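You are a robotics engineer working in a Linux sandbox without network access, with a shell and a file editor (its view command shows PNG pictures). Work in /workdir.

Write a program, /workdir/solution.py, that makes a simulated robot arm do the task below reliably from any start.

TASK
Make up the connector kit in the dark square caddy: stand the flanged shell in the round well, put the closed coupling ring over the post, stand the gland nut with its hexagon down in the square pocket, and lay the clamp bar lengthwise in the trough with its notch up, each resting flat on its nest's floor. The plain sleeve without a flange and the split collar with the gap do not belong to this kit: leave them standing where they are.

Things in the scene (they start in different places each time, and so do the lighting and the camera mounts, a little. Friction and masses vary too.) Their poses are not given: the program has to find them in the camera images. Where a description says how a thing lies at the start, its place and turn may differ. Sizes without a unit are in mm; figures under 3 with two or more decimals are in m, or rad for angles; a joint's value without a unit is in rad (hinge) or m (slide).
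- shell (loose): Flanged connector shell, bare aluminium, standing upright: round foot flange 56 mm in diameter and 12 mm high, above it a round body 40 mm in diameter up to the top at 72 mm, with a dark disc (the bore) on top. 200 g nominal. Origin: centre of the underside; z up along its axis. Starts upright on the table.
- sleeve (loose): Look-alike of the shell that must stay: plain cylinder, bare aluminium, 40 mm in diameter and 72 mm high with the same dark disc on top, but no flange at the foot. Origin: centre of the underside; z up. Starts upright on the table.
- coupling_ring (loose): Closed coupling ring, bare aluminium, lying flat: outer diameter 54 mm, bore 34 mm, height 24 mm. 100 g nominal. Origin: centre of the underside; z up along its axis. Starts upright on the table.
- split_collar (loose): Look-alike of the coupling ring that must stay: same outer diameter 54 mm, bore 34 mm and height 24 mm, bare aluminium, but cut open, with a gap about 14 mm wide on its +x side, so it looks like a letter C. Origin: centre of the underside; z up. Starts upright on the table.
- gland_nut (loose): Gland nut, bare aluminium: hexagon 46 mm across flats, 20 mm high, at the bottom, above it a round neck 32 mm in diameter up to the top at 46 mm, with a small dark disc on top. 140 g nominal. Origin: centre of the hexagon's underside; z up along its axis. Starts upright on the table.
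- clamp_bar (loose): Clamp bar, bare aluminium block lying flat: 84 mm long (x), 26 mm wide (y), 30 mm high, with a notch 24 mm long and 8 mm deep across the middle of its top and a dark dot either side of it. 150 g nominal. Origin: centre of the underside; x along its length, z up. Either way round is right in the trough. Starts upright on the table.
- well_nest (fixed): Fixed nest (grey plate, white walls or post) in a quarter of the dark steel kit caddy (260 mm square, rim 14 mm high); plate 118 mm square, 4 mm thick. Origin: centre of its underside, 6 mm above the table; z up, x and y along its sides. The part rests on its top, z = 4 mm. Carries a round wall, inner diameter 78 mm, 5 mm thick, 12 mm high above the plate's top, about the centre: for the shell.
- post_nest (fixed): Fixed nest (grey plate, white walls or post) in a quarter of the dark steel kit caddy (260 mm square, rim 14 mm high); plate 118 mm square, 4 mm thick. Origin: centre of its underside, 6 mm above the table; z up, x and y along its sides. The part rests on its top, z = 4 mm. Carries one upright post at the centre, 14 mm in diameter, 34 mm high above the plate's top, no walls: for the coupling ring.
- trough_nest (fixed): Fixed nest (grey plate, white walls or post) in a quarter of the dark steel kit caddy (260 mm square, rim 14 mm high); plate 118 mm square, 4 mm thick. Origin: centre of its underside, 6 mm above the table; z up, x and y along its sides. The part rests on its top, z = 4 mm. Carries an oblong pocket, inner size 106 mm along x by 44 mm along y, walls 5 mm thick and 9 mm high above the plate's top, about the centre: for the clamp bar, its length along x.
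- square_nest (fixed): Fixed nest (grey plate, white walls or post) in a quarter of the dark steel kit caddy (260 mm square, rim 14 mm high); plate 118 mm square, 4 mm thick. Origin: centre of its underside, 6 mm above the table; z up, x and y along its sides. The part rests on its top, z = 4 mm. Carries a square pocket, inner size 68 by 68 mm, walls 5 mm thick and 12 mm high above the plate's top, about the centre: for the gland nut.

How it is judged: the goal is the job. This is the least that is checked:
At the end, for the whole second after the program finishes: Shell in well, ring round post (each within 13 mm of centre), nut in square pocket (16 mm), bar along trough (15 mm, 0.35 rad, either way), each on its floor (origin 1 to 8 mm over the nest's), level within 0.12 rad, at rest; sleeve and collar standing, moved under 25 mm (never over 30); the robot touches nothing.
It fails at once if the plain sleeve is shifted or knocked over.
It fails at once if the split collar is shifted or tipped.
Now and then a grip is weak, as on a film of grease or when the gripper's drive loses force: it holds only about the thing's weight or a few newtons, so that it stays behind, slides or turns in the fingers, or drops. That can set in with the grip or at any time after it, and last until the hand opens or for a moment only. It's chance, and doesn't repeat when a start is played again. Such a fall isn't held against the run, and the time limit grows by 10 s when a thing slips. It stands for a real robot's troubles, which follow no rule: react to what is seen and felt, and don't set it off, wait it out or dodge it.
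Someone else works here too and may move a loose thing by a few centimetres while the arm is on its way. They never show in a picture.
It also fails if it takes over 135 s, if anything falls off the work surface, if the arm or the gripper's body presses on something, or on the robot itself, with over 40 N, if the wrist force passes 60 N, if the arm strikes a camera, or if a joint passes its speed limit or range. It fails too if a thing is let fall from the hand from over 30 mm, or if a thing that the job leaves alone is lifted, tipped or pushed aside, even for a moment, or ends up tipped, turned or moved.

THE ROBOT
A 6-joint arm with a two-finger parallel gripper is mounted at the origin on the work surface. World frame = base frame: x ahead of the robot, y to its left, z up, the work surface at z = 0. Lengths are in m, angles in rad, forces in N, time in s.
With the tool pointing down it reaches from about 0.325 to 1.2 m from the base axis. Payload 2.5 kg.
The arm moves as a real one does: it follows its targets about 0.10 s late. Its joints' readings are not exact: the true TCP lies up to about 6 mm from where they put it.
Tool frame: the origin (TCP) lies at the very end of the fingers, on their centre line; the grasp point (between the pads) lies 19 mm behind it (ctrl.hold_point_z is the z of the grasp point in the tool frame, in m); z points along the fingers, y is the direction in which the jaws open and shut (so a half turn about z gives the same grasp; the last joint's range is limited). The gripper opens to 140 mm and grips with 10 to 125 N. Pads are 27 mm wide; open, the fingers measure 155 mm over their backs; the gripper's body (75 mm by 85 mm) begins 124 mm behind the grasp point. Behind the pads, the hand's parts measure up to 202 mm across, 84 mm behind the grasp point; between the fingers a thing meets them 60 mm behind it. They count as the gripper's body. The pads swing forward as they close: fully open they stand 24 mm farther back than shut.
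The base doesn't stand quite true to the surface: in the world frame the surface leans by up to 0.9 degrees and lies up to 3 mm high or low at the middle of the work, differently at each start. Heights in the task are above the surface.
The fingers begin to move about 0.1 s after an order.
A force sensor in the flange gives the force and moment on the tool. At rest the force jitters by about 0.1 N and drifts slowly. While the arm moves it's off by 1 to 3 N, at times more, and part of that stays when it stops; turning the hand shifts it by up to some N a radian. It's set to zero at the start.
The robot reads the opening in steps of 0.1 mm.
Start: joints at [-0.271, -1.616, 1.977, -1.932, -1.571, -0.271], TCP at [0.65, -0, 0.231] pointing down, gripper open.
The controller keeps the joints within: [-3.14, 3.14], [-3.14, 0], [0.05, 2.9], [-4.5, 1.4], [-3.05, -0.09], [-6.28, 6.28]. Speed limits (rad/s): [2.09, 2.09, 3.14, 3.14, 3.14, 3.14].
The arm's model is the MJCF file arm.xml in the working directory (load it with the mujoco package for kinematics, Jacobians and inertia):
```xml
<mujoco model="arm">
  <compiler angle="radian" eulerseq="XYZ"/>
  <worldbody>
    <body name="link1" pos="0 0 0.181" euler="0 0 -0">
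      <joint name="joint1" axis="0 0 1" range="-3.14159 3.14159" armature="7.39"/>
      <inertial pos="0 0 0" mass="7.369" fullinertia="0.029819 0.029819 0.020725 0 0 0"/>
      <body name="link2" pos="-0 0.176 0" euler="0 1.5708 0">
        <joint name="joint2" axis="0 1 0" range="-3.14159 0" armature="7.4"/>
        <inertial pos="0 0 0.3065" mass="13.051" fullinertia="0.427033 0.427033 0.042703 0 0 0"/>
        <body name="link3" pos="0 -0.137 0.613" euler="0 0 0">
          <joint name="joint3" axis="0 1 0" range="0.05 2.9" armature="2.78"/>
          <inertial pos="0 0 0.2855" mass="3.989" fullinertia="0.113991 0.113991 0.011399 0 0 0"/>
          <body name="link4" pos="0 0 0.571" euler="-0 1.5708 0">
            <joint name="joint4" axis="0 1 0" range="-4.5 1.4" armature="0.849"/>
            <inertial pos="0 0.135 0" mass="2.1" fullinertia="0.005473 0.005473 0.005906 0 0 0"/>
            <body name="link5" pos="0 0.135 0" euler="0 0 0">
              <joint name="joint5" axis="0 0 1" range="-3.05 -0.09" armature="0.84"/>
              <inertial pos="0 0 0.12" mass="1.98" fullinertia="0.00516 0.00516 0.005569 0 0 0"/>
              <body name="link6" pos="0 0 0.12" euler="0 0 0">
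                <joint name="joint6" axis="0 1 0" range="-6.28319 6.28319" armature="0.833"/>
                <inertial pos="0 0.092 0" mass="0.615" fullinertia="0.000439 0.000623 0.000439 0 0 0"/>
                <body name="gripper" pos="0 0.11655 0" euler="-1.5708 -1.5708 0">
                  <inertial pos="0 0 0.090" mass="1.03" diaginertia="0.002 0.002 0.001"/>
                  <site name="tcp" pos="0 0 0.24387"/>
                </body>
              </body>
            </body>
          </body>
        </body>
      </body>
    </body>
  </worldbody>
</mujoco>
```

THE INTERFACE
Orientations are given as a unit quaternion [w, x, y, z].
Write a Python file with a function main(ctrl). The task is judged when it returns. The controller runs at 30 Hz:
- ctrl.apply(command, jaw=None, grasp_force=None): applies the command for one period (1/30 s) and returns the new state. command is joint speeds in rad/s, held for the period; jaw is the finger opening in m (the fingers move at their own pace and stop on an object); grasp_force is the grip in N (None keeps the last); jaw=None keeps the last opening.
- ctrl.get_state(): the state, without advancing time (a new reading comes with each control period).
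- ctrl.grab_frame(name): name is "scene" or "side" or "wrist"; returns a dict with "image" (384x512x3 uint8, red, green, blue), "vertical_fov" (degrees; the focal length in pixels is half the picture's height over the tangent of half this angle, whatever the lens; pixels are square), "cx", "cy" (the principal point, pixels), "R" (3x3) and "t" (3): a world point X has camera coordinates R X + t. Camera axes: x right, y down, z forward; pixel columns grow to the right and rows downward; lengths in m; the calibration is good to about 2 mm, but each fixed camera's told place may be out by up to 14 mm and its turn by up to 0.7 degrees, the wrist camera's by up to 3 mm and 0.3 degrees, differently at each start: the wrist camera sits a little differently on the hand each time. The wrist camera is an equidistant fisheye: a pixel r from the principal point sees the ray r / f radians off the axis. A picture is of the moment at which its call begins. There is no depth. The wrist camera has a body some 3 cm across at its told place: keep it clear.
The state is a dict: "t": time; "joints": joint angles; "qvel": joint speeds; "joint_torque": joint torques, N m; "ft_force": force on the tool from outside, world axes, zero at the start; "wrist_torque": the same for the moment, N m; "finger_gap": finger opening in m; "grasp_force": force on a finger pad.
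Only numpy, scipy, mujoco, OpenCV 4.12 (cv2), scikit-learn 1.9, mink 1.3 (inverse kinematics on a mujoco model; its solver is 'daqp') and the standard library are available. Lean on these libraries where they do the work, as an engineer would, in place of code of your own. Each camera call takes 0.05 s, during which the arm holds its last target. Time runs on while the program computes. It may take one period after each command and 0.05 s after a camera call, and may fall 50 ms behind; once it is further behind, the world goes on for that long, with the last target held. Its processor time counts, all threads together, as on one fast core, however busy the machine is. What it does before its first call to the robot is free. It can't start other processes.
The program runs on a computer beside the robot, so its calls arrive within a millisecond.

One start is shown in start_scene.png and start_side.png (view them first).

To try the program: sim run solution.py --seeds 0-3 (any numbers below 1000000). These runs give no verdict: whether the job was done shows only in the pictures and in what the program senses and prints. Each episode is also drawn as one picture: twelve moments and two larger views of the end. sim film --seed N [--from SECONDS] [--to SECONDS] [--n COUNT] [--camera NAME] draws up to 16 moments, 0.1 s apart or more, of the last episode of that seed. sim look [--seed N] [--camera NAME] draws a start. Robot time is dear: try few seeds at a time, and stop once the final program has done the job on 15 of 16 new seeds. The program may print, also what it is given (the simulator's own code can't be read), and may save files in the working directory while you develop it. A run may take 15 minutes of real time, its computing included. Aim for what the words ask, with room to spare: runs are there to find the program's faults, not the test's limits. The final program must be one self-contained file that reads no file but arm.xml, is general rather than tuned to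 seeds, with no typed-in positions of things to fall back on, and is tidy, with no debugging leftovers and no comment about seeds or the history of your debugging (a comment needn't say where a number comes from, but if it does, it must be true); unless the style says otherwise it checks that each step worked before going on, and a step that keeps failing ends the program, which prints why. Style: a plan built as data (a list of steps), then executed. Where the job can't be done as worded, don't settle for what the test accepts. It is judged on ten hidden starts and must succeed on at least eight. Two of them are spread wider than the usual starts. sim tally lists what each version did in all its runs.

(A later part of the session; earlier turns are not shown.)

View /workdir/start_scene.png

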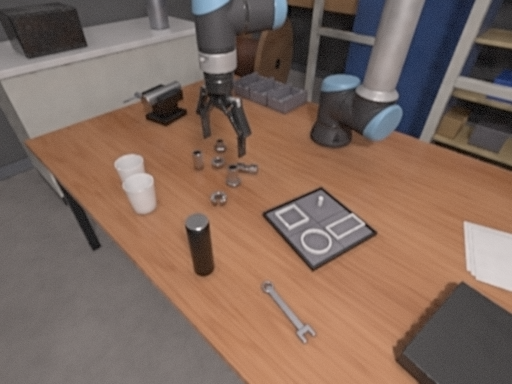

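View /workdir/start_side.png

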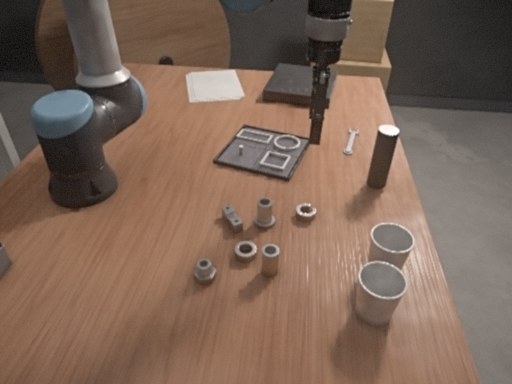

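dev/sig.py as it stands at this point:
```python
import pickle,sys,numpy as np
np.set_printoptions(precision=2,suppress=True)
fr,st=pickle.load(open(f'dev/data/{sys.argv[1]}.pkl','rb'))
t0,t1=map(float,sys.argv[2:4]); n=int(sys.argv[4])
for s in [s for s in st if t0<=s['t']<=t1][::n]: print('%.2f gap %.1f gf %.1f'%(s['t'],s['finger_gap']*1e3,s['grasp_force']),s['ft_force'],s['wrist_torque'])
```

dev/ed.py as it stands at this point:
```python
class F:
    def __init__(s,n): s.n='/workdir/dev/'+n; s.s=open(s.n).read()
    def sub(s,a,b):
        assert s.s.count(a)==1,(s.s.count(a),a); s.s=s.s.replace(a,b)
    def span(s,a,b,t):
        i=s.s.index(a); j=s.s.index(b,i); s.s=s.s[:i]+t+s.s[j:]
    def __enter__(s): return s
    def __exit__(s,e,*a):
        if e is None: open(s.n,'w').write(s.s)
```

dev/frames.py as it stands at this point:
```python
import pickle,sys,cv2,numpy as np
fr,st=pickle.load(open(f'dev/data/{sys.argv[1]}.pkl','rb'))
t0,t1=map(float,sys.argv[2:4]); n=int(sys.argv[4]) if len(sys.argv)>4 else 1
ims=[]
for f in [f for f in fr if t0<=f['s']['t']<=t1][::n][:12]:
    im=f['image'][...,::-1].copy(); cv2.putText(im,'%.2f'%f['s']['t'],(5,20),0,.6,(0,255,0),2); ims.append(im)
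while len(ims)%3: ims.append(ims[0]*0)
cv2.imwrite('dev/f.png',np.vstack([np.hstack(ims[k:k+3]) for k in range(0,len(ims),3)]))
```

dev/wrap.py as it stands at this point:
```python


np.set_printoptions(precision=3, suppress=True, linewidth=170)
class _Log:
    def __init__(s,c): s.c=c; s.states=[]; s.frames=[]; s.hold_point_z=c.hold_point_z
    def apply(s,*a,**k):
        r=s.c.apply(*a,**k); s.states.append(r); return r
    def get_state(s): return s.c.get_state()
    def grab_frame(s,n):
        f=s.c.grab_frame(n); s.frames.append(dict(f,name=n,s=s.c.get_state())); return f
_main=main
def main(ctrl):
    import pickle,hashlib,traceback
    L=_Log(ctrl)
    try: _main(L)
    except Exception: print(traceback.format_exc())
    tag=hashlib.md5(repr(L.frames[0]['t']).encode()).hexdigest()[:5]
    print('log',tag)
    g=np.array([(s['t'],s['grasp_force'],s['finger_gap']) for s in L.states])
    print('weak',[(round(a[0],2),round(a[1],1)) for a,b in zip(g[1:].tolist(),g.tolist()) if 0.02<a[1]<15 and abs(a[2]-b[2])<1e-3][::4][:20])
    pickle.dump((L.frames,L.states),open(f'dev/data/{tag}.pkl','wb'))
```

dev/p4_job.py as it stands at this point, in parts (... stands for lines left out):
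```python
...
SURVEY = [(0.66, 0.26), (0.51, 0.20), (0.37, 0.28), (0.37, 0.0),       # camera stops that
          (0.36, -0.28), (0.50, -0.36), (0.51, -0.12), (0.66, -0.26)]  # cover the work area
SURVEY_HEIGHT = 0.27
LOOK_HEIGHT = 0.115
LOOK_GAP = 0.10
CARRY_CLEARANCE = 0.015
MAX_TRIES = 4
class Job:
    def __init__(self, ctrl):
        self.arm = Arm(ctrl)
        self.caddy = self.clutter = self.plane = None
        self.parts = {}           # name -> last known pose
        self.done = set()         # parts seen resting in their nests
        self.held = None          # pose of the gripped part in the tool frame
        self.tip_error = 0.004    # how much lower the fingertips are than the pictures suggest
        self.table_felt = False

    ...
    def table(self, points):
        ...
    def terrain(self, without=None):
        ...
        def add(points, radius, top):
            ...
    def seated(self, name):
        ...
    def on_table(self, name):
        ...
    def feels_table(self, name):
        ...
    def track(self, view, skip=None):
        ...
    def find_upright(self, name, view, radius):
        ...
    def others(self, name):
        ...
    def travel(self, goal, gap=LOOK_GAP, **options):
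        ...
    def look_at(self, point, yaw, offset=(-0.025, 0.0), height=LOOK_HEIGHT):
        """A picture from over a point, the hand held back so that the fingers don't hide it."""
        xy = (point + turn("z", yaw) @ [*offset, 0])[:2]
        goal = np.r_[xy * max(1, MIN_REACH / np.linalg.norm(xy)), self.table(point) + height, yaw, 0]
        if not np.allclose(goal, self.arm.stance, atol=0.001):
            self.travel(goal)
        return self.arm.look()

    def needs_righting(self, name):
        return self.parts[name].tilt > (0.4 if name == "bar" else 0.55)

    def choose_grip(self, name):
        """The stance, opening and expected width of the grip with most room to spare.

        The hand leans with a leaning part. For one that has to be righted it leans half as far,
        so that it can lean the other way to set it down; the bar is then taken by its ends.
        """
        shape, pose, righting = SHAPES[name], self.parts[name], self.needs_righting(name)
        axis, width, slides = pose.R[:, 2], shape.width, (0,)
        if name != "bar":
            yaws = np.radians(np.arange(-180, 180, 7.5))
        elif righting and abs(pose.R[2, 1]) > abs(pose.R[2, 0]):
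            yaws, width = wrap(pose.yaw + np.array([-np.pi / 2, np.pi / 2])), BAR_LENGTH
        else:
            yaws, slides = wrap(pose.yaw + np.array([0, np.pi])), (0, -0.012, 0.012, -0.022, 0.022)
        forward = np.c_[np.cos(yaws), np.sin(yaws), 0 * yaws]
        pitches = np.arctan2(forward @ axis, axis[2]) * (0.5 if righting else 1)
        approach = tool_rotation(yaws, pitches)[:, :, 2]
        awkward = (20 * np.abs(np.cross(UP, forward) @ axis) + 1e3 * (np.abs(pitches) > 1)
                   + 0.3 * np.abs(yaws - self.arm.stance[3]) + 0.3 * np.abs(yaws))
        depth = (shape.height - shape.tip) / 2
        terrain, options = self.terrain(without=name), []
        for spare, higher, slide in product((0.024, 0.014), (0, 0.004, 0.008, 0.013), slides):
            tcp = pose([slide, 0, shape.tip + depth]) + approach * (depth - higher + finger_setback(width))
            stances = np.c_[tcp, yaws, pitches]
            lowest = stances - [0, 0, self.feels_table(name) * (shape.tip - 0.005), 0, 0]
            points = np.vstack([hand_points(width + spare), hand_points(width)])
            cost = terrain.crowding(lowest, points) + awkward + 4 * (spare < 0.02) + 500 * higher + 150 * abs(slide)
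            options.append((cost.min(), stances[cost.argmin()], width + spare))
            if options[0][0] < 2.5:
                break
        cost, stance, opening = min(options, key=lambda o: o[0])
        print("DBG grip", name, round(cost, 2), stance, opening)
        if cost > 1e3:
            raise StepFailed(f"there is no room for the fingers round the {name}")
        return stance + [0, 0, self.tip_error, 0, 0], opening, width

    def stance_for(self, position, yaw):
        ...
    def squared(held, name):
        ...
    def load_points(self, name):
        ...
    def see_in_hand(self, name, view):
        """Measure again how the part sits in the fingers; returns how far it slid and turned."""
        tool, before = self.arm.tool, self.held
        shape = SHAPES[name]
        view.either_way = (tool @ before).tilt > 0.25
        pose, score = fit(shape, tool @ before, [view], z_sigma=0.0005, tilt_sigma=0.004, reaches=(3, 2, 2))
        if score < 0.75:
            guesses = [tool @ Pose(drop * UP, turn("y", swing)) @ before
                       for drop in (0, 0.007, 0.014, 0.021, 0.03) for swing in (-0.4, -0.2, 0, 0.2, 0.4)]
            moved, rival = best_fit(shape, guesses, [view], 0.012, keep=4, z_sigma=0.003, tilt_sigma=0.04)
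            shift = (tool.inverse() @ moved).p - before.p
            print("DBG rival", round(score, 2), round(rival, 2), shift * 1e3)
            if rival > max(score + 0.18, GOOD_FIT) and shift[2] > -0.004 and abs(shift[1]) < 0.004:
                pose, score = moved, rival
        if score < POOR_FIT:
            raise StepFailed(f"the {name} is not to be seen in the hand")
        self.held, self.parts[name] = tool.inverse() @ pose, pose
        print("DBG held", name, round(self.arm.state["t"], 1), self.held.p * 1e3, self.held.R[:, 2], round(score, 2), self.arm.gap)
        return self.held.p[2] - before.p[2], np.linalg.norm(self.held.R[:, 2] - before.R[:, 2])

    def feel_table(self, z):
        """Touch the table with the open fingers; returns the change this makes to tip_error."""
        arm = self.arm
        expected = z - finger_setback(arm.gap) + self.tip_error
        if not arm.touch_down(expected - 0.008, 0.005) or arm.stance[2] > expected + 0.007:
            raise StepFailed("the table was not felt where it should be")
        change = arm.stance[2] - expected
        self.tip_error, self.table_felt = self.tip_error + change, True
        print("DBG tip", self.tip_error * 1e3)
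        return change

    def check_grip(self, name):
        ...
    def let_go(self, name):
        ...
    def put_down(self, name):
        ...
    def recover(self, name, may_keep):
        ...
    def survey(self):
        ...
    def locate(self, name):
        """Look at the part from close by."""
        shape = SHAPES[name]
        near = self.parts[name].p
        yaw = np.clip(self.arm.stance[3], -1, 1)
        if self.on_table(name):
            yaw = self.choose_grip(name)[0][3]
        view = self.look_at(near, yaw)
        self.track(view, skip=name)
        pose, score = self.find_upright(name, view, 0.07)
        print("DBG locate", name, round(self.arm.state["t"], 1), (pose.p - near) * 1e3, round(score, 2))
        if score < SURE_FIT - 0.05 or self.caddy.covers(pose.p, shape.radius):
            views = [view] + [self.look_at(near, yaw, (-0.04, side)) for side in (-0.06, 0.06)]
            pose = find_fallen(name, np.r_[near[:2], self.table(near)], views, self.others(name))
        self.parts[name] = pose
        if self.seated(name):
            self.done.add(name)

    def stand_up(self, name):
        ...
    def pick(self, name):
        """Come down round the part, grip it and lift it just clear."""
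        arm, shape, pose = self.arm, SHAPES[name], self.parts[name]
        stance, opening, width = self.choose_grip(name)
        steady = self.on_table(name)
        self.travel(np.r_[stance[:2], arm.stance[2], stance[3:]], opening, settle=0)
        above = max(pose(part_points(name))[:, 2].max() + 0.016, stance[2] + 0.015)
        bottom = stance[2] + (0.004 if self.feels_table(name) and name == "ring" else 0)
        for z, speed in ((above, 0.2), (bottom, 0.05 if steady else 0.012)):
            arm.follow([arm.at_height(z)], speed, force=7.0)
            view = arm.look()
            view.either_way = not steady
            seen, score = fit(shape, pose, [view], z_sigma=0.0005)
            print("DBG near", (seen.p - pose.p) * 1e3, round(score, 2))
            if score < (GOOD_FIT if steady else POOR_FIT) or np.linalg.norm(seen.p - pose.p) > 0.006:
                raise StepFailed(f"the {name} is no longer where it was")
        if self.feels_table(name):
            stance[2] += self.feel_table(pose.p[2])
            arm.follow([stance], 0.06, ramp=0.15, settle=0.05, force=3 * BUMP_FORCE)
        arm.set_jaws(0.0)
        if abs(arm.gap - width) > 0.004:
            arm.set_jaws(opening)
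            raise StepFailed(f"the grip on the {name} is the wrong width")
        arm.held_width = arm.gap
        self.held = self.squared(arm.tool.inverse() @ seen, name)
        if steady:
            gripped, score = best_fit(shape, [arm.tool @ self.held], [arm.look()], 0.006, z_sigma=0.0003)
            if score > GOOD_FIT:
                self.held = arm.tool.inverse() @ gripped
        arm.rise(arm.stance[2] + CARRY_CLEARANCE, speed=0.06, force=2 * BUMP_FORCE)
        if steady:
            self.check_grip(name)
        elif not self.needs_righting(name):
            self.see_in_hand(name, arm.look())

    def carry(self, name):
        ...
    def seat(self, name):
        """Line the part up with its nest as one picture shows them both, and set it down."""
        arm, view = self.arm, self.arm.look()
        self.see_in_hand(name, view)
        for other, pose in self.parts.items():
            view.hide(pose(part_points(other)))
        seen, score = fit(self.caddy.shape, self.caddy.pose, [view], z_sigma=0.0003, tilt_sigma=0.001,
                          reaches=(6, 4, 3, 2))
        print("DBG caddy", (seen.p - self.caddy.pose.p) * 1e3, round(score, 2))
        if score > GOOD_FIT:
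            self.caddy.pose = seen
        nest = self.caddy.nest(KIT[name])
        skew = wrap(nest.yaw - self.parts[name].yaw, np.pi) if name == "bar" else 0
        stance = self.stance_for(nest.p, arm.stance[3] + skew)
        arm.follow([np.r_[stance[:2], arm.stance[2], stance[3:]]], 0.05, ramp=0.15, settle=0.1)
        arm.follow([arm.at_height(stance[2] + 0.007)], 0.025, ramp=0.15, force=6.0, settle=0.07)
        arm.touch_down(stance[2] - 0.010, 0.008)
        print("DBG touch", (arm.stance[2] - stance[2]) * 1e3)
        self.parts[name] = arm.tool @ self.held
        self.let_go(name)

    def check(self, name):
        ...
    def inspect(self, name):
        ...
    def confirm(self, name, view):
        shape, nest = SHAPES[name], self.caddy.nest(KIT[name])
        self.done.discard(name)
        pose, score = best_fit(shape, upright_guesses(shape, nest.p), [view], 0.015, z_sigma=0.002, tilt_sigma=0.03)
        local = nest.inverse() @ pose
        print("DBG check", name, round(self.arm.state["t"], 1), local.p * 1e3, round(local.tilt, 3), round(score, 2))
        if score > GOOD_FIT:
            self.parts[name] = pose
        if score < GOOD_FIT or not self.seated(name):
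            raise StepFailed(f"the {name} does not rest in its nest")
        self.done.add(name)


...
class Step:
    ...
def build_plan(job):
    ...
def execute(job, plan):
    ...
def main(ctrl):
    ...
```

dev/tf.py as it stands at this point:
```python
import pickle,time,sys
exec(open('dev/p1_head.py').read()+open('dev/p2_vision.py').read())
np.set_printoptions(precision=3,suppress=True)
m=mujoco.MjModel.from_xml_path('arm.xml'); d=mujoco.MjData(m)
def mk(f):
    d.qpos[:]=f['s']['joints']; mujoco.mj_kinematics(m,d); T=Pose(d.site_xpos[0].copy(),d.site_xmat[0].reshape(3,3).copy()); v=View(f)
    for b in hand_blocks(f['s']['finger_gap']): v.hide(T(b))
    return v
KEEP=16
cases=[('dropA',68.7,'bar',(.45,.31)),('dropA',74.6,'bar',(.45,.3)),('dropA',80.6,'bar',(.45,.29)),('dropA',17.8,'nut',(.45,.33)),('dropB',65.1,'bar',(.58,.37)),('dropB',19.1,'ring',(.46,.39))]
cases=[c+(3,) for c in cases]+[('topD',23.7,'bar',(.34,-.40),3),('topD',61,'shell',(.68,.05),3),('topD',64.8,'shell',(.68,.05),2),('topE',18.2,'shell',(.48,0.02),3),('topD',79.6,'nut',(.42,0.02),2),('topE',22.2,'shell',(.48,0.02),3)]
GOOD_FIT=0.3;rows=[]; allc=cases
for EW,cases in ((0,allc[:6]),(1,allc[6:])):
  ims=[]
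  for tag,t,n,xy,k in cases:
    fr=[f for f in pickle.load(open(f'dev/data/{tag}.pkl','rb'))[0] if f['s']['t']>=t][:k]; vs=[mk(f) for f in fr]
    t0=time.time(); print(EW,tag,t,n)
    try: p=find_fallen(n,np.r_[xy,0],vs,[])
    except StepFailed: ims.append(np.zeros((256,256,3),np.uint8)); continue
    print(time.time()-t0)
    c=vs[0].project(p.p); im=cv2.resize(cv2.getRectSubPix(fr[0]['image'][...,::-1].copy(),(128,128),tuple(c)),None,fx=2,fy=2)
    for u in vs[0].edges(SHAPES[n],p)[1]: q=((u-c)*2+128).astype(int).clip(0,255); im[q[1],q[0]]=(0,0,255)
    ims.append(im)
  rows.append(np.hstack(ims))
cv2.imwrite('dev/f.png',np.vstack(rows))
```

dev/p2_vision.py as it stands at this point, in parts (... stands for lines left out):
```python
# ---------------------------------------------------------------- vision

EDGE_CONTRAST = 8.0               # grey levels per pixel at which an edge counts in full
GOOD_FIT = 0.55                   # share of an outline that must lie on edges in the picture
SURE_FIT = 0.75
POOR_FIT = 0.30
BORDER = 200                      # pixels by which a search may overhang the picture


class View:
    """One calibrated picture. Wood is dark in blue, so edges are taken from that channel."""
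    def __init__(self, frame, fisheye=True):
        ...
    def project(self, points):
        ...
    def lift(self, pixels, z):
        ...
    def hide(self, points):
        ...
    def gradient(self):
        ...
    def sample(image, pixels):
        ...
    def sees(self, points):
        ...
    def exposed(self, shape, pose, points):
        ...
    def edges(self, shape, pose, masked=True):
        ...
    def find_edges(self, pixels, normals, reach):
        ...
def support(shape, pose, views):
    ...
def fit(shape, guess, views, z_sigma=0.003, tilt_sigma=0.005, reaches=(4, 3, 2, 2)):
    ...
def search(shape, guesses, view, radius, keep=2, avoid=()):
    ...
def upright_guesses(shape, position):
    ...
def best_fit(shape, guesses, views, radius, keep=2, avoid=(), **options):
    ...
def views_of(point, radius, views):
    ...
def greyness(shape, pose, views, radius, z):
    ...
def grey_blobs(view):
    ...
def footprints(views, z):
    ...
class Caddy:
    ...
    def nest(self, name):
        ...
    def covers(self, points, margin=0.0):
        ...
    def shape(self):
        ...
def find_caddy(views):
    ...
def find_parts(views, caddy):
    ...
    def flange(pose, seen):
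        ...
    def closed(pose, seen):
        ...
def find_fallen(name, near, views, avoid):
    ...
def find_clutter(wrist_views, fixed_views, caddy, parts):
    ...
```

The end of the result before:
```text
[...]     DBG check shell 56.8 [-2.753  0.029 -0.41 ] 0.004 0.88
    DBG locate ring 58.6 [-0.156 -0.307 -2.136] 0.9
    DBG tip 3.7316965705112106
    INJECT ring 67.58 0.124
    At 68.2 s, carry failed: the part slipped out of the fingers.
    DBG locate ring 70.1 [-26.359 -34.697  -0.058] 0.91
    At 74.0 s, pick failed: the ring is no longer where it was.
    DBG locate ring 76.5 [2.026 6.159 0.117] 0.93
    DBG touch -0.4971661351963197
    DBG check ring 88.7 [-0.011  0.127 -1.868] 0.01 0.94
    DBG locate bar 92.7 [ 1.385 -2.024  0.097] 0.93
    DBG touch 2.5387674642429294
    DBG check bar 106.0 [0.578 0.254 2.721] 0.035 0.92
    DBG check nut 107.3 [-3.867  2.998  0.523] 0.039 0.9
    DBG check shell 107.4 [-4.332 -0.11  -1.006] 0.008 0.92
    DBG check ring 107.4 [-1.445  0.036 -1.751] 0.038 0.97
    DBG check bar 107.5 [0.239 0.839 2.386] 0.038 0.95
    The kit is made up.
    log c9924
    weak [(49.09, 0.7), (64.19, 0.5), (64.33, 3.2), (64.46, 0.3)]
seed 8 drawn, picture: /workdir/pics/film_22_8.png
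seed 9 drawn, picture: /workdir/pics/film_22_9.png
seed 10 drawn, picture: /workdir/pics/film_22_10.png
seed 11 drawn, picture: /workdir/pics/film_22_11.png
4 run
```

```bash
cd /workdir; cp dev/data/9c459.pkl dev/data/dropF.pkl; cp dev/data/bb199.pkl dev/data/dropG.pkl; grep -A32 "^seed 10: ran" dev/out.txt | cut -c1-150; grep -B8 -A6 "At 74.0" dev/out.txt | cut -c1-150; python - <<'EOF'
import pickle,cv2,numpy as np
ims=[]
for tag,ts in (('dropF',(15.8,16.6,23.8,41.6,116.2,117.2)),('dropG',(27.9,)),('c9924',(70,73.9))):
    fr=pickle.load(open(f'dev/data/{tag}.pkl','rb'))[0]
    for t in ts:
        f=min(fr,key=lambda f:abs(f['s']['t']-t)); im=f['image'][...,::-1].copy(); cv2.putText(im,tag+' %.1f'%f['s']['t'],(5,20),0,.6,(0,255,0),2); ims.append(im)
cv2.imwrite('dev/f.png',np.vstack([np.hstack(ims[k:k+3]) for k in (0,3,6)]))
EOF
python dev/sig.py dropF 15.5 17.5 3;python dev/sig.py dropF 22.8 25 3
```

View /workdir/dev/f.png

```text
seed 10: ran (137.92 s, 5.85 s of it while the program computed)
  peaks (forces smoothed over 0.04 s; joint_speed as a share of its limit): {'wrist_N': 14.08, 'joint_speed': 0.63}
  printed:
    DBG marks ('sleeve', 'shell') 0.02049272134900093 0.9062150716781616
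    DBG marks ('collar', 'ring') 0.07218255599339803 0.8942000071207683
    DBG 10.6 [0.003 0.008 0.001] [ 1.128 -0.461  0.446  0.367 -0.48  -1.096  0.097] [0.499 0.312 0.015] {'nut': array([ 0.454, -0.38 ]), 'bar': array(
    DBG grip shell 0.0 [ 0.522  0.073  0.024  0.    -0.   ] 0.064
    DBG locate shell 12.3 [-0.568 -0.359 -0.41 ] 0.86
    DBG grip shell 0.06 [0.521 0.072 0.024 0.    0.001] 0.064
    DBG near [-0.244 -0.073 -0.173] 0.87
    DBG near [-0.328 -0.375 -0.241] 0.87
    DBG rival 0.48 0.88 [ 0.093  0.127 17.701]
    DBG held shell 16.7 [-0.352 -1.366 43.103] [-0.016  0.002 -1.   ] 0.88 0.039169
    At 16.7 s, pick failed: the shell slipped in the fingers.
    DBG held shell 16.8 [-0.323 -1.378 43.013] [-0.016  0.002 -1.   ] 0.88 0.039169
    DBG grip shell 0.04 [ 0.521  0.073  0.02   0.    -0.015] 0.064
    DBG locate shell 19.4 [0.315 0.567 3.652] 0.86
    DBG grip shell 0.06 [0.521 0.074 0.024 0.    0.001] 0.064
    DBG near [-0.283 -0.005 -0.177] 0.87
    DBG near [-0.385 -0.343 -0.244] 0.86
    DBG rival 0.5 0.9 [-0.534 -0.036 16.325]
    DBG held shell 23.9 [-1.042 -1.534 41.729] [-0.009  0.003 -1.   ] 0.9 0.0393
    At 23.9 s, pick failed: the shell slipped in the fingers.
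    DBG held shell 23.9 [-1.053 -1.546 41.757] [-0.009  0.003 -1.   ] 0.89 0.0393
    DBG grip shell 0.07 [ 0.52   0.075  0.017  0.    -0.009] 0.064
    DBG locate shell 27.1 [0.206 0.252 6.793] 0.86
    DBG grip shell 0.06 [0.52  0.076 0.024 0.    0.001] 0.064
    DBG near [-0.257  0.117 -0.191] 0.88
    DBG near [-0.383 -0.219 -0.249] 0.87
    DBG held shell 31.5 [-0.414 -1.527 25.561] [-0.003  0.002 -1.   ] 0.88 0.039431
    DBG route [0.454 0.381 0.046 0.    0.003] 93 [ 0.926  1.135  1.455 13.221 22.345 23.429 23.974 24.43  25.511 26.064 26.709]
    DBG held shell 32.5 [-0.436 -1.507 25.731] [-0.003  0.002 -1.   ] 0.85 0.039431
    INJECT shell 33.67 0.134
    DBG rival 0.71 0.71 [-1.166  0.411  2.56 ]
    DBG held ring 67.3 [-1.088  2.12   6.944] [-0.002 -0.001 -1.   ] 0.71 0.051876000000000005
    INJECT ring 67.58 0.124
    At 68.2 s, carry failed: the part slipped out of the fingers.
    DBG locate ring 70.1 [-26.359 -34.697  -0.058] 0.91
    DBG grip ring 4.17 [ 0.566 -0.043  0.    -1.44   0.   ] 0.078
    DBG near [ 1.67   4.882 -0.073] 0.64
    DBG near [ 0.658  2.201 -0.093] 0.25
    At 74.0 s, pick failed: the ring is no longer where it was.
    DBG grip ring 3.74 [ 0.566 -0.043  0.    -1.44   0.   ] 0.078
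    DBG locate ring 76.5 [2.026 6.159 0.117] 0.93
    DBG grip ring 3.82 [ 0.568 -0.037  0.    -1.571 -0.   ] 0.078
    DBG near [ 0.728  0.158 -0.162] 0.9
    DBG near [ 0.722  0.079 -0.143] 0.89
    DBG held ring 80.6 [-0.051  1.97   6.867] [-0.001  0.001 -1.   ] 0.86 0.05357900000000001
15.57 gap 64.1 gf 0.0 [-0.22 -0.26  0.06] [ 0.01 -0.01  0.  ]
15.67 gap 58.0 gf 0.0 [-0.1  -0.23 -0.01] [ 0.   -0.01 -0.01]
15.77 gap 39.4 gf 17.9 [ 0.32 -0.47  3.09] [0.12 0.06 0.02]
15.87 gap 39.4 gf 18.0 [-0.1   0.02  3.54] [0.29 0.01 0.02]
16.02 gap 39.4 gf 17.8 [ 0.46 -0.16  1.21] [ 0.19 -0.18 -0.  ]
16.12 gap 39.4 gf 17.8 [-0.02 -0.42 -1.93] [ 0.   -0.03 -0.01]
16.22 gap 39.3 gf 17.8 [ 1.07 -0.55 -1.66] [ 0.02 -0.02  0.  ]
16.32 gap 39.3 gf 17.8 [-0.13  0.14 -2.03] [ 0.05 -0.01 -0.01]
16.42 gap 39.2 gf 17.8 [-0.13  0.12 -1.82] [ 0.1  -0.02  0.01]
16.52 gap 39.2 gf 17.8 [-0.02  0.18 -1.4 ] [ 0.1  -0.01 -0.  ]
16.62 gap 39.2 gf 17.8 [-0.21 -0.06 -1.6 ] [ 0.06 -0.06 -0.  ]
16.87 gap 39.2 gf 17.8 [-0.11  0.03 -1.55] [ 0.05 -0.09 -0.01]
16.97 gap 39.2 gf 18.0 [-0.46 -0.83  1.  ] [-0.07  0.04 -0.  ]
17.07 gap 39.2 gf 18.2 [-0.56 -0.09  1.49] [-0.04  0.02 -0.03]
17.17 gap 39.2 gf 18.0 [-0.63  0.02 -1.44] [ 0.08 -0.06 -0.01]
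17.27 gap 39.2 gf 17.9 [-0.73  0.22 -1.92] [ 0.04 -0.04 -0.01]
17.37 gap 45.1 gf 0.0 [-0.52 -0.01  0.04] [ 0.02 -0.01 -0.02]
17.47 gap 57.1 gf 0.0 [-0.27 -0.49 -0.52] [ 0.03 -0.02  0.01]
22.82 gap 49.9 gf 0.0 [ 0.11 -0.22  0.34] [-0.01  0.01  0.  ]
22.93 gap 39.4 gf 18.0 [-0.4   0.11  4.05] [0.26 0.04 0.  ]
23.07 gap 39.4 gf 18.0 [-0.29  0.24  4.08] [ 0.28  0.03 -0.  ]
23.18 gap 39.4 gf 17.7 [ 0.36 -0.31  0.06] [ 0.06 -0.17 -0.02]
23.27 gap 39.4 gf 17.8 [-0.17 -0.29 -2.5 ] [0.02 0.01 0.  ]
23.38 gap 39.4 gf 17.8 [-0.7  -0.03 -2.74] [0.02 0.01 0.  ]
23.48 gap 39.4 gf 17.9 [-0.89 -0.49 -2.03] [ 0.03 -0.    0.  ]
23.57 gap 39.4 gf 17.9 [ 0.32  0.03 -1.22] [-0.    0.01 -0.01]
23.68 gap 39.3 gf 16.5 [ 0.2   0.19 -1.72] [ 0.07 -0.02  0.01]
23.77 gap 39.3 gf 13.1 [ 0.11  0.33 -1.31] [ 0.16 -0.04  0.01]
23.98 gap 39.3 gf 13.7 [ 0.08  0.25 -0.82] [ 0.15 -0.03  0.01]
24.07 gap 39.3 gf 13.9 [-0.47 -0.36  1.24] [0.16 0.06 0.  ]
24.18 gap 39.3 gf 14.1 [ 0.18 -0.18  0.73] [ 0.15  0.   -0.01]
24.27 gap 39.3 gf 14.4 [ 0.37 -0.44  1.53] [0.15 0.01 0.01]
24.38 gap 39.3 gf 14.6 [ 0.05 -0.38  1.78] [ 0.13  0.01 -0.  ]
24.48 gap 39.3 gf 14.8 [0.03 0.07 1.68] [ 0.13 -0.   -0.02]
24.57 gap 39.3 gf 15.1 [-0.1   0.2   1.66] [ 0.14  0.01 -0.  ]
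24.68 gap 39.3 gf 15.4 [-0.14 -0.07  2.47] [ 0.14  0.01 -0.01]
24.77 gap 39.3 gf 15.2 [-0.01  0.6  -0.62] [ 0.12 -0.03 -0.01]
24.88 gap 39.3 gf 15.2 [ 0.16  0.3  -1.21] [ 0.09 -0.04 -0.  ]
24.98 gap 39.3 gf 14.9 [ 0.    0.28 -0.77] [ 0.1  -0.01  0.  ]
```

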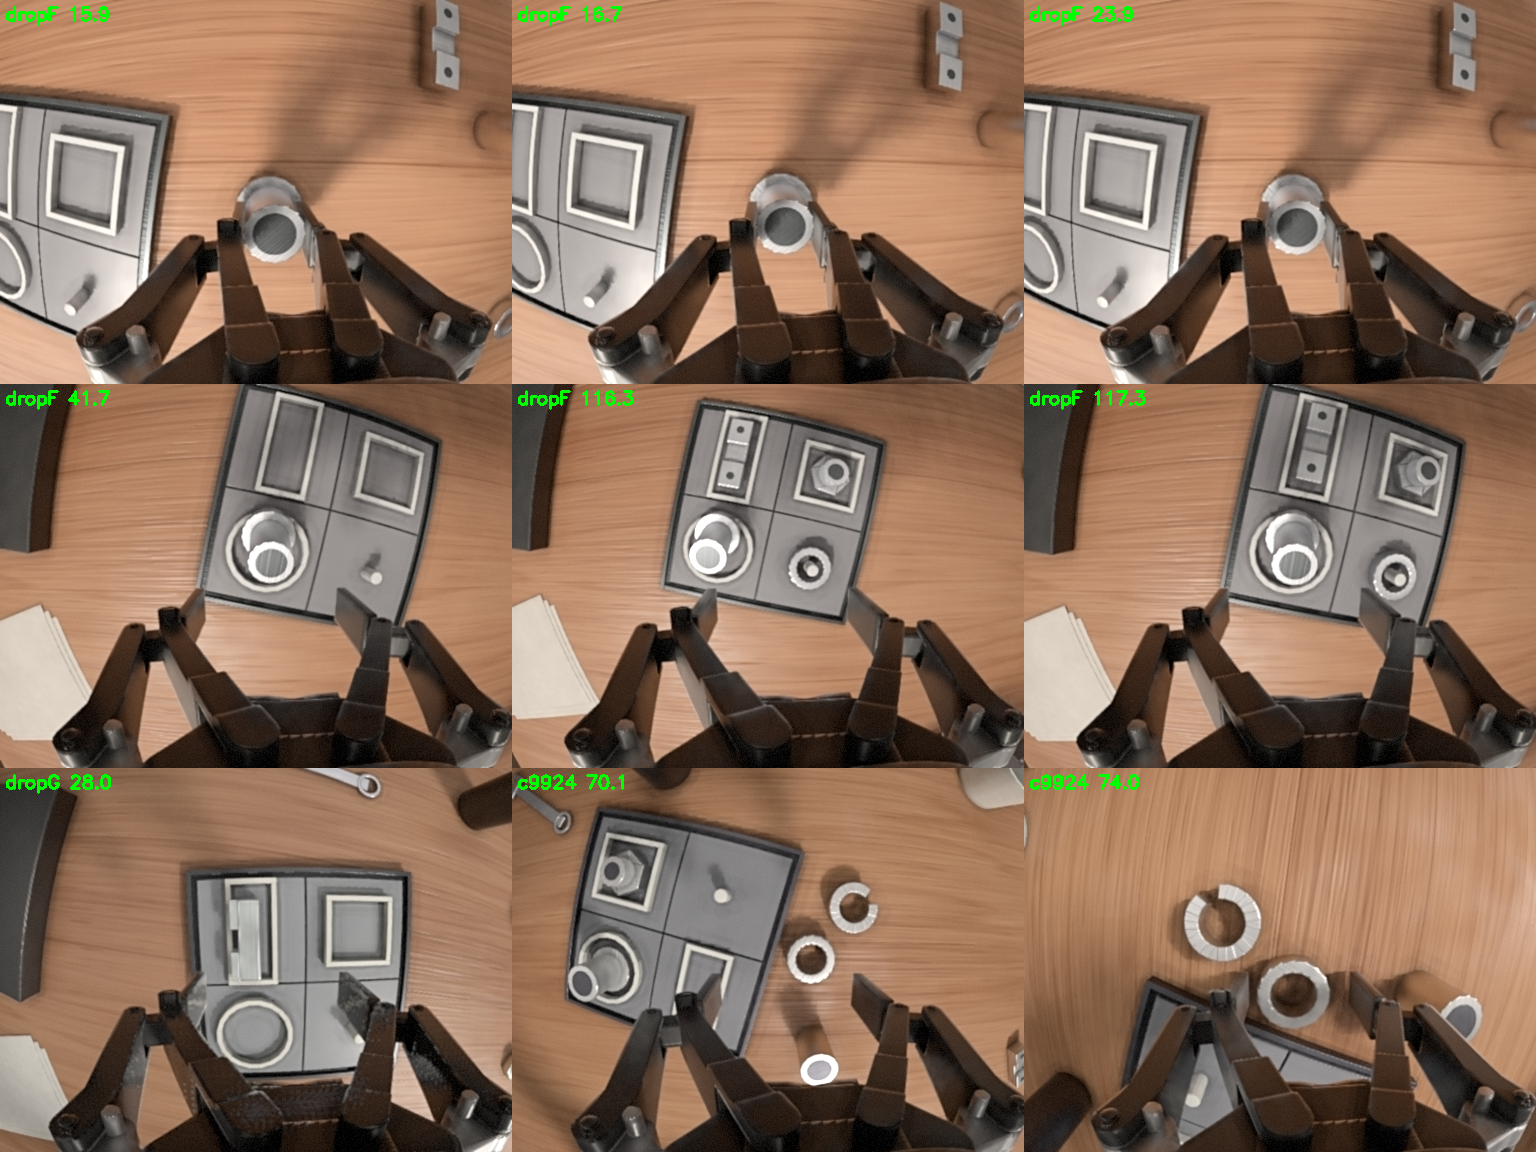

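```bash
cd /workdir; grep -A14 "INJECT shell 33.67" dev/out.txt | cut -c1-150; cd dev; python - <<'EOF'
from ed import F
with F('p4_job.py') as f:
    f.sub("(0, 0.004, 0.008, 0.013), slides):","(0, 0.004, 0.008, 0.012, 0.016), slides):")
    f.sub("            tcp = pose([slide, 0, shape.tip + depth]) + approach * (depth - higher + finger_setback(width))\n",
          "            tcp = pose([slide, 0, shape.tip + depth]) + approach * (depth + finger_setback(width)) + higher * UP\n")
    f.sub('''            views = [view] + [self.look_at(near, yaw, (-0.04, side)) for side in (-0.06, 0.06)]
            pose = find_fallen(name, np.r_[near[:2], self.table(near)], views, self.others(name))
''','''            pose = self.look_closely(name, near, view)
''')
    f.sub("    def needs_righting",'''    def look_closely(self, name, near, view):
        """The pose of a part however it lies, from the picture just taken and one from either side."""
        yaw = self.arm.stance[3]
        views = [view] + [self.look_at(near, yaw, (-0.04, side)) for side in (-0.06, 0.06)]
        return find_fallen(name, np.r_[near[:2], self.table(near)], views, self.others(name))

    def needs_righting''')
    f.span("        if score > GOOD_FIT:\n            self.parts[name] = pose\n        if score < GOOD_FIT or not","            raise StepFailed(f\"the {name} does not rest",'''        if score < SURE_FIT or local.tilt > 0.06:
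            pose = self.look_closely(name, nest.p, view)
        self.parts[name] = pose
        if not self.seated(name):
''')
    f.sub("SURE_FIT - 0.05","SURE_FIT")
    f.span("        above = max(pose(","        if self.feels_table(name):\n            stance[2] +=",'''        above = max(pose(part_points(name))[:, 2].max() + 0.016, stance[2] + 0.015)
        arm.follow([arm.at_height(above)], 0.2, force=7.0)
        stance[:2] += self.refind(name, 0.010)
        if np.linalg.norm(stance[:2] - arm.stance[:2]) > 0.0015:
            arm.follow([np.r_[stance[:2], arm.stance[2:]]], 0.05, ramp=0.1, settle=0)
        bottom = stance[2] + 0.004 * self.feels_table(name)
        arm.follow([np.r_[stance[:2], bottom, stance[3:]]], 0.05 if steady else 0.012, force=7.0)
        self.refind(name, 0.005)
''')
    f.sub("arm.tool.inverse() @ seen, name)","arm.tool.inverse() @ self.parts[name], name)")
    f.sub("    def feel_table",'''    def refind(self, name, radius):
        """See that the part is still where it was, within radius; returns its sideways shift."""
        before, view, steady = self.parts[name], self.arm.look(), self.on_table(name)
        view.either_way = not steady
        shape = SHAPES[name]
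        pose, score = max(fit(shape, before, [view], z_sigma=0.0005),
                          best_fit(shape, [before], [view], radius, z_sigma=0.0005), key=lambda f: f[1])
        print("DBG near", (pose.p - before.p) * 1e3, round(score, 2))
        if score < (GOOD_FIT if steady else POOR_FIT):
            raise StepFailed(f"the {name} is no longer where it was")
        self.parts[name] = pose
        return (pose.p - before.p)[:2]

    def feel_table''')
    f.sub("stance[2] += self.feel_table(pose.p[2])\n            arm.follow([stance], 0.06,","arm.follow([arm.at_height(stance[2] + self.feel_table(pose.p[2]))], 0.06,\n                      ")
    f.sub("guesses, [view], 0.012, keep=4","guesses, [view], 0.02, keep=5")
    f.sub("(0, 0.007, 0.014, 0.021, 0.03) for swing in (-0.4, -0.2, 0, 0.2, 0.4)]","np.arange(0, 0.04, 0.007) for swing in (-0.5, -0.25, 0, 0.25, 0.5)]")
    f.sub("self.tip_error = 0.004 ","self.tip_error = 0.003 ")
with F('p2_vision.py') as f:
    f.sub("SURE_FIT = 0.75","SURE_FIT = 0.70")
EOF
cd ..; python dev/frames.py dropF 32 42
```

View /workdir/dev/f.png

```text
    INJECT shell 33.67 0.134
    At 34.4 s, carry failed: the hand met something.
    DBG rival 0.27 0.62 [ 2.947  1.244 28.726]
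    DBG held shell 35.3 [ 2.511 -0.262 54.457] [-0.436 -0.019 -0.9  ] 0.62 0.039038
    DBG route [ 0.475  0.383  0.07  -0.     0.451] 26 [25.905 24.855 23.804 22.753 21.702 20.649 19.582 18.484 17.333 16.116 14.833 13.529 12.287]
    DBG rival 0.64 0.79 [-0.987  2.237 11.021]
    DBG held shell 37.1 [ 2.463 -0.468 54.575] [-0.436 -0.018 -0.9  ] 0.64 0.039038
    DBG caddy [-1.165 -1.023  1.065] 0.85
    DBG touch 3.222155665622423
    DBG check shell 41.7 [ 0.144 -1.788 -2.692] 0.073 0.59
    DBG grip bar 0.07 [ 0.674 -0.083  0.014 -0.109  0.   ] 0.05
    DBG locate bar 43.7 [ 0.104 -0.357  0.537] 0.9
    DBG grip bar 0.03 [ 0.674 -0.083  0.015 -0.11   0.001] 0.05
    DBG near [-0.161 -0.117  0.289] 0.84
    DBG near [-0.302 -0.209  0.27 ] 0.84
```

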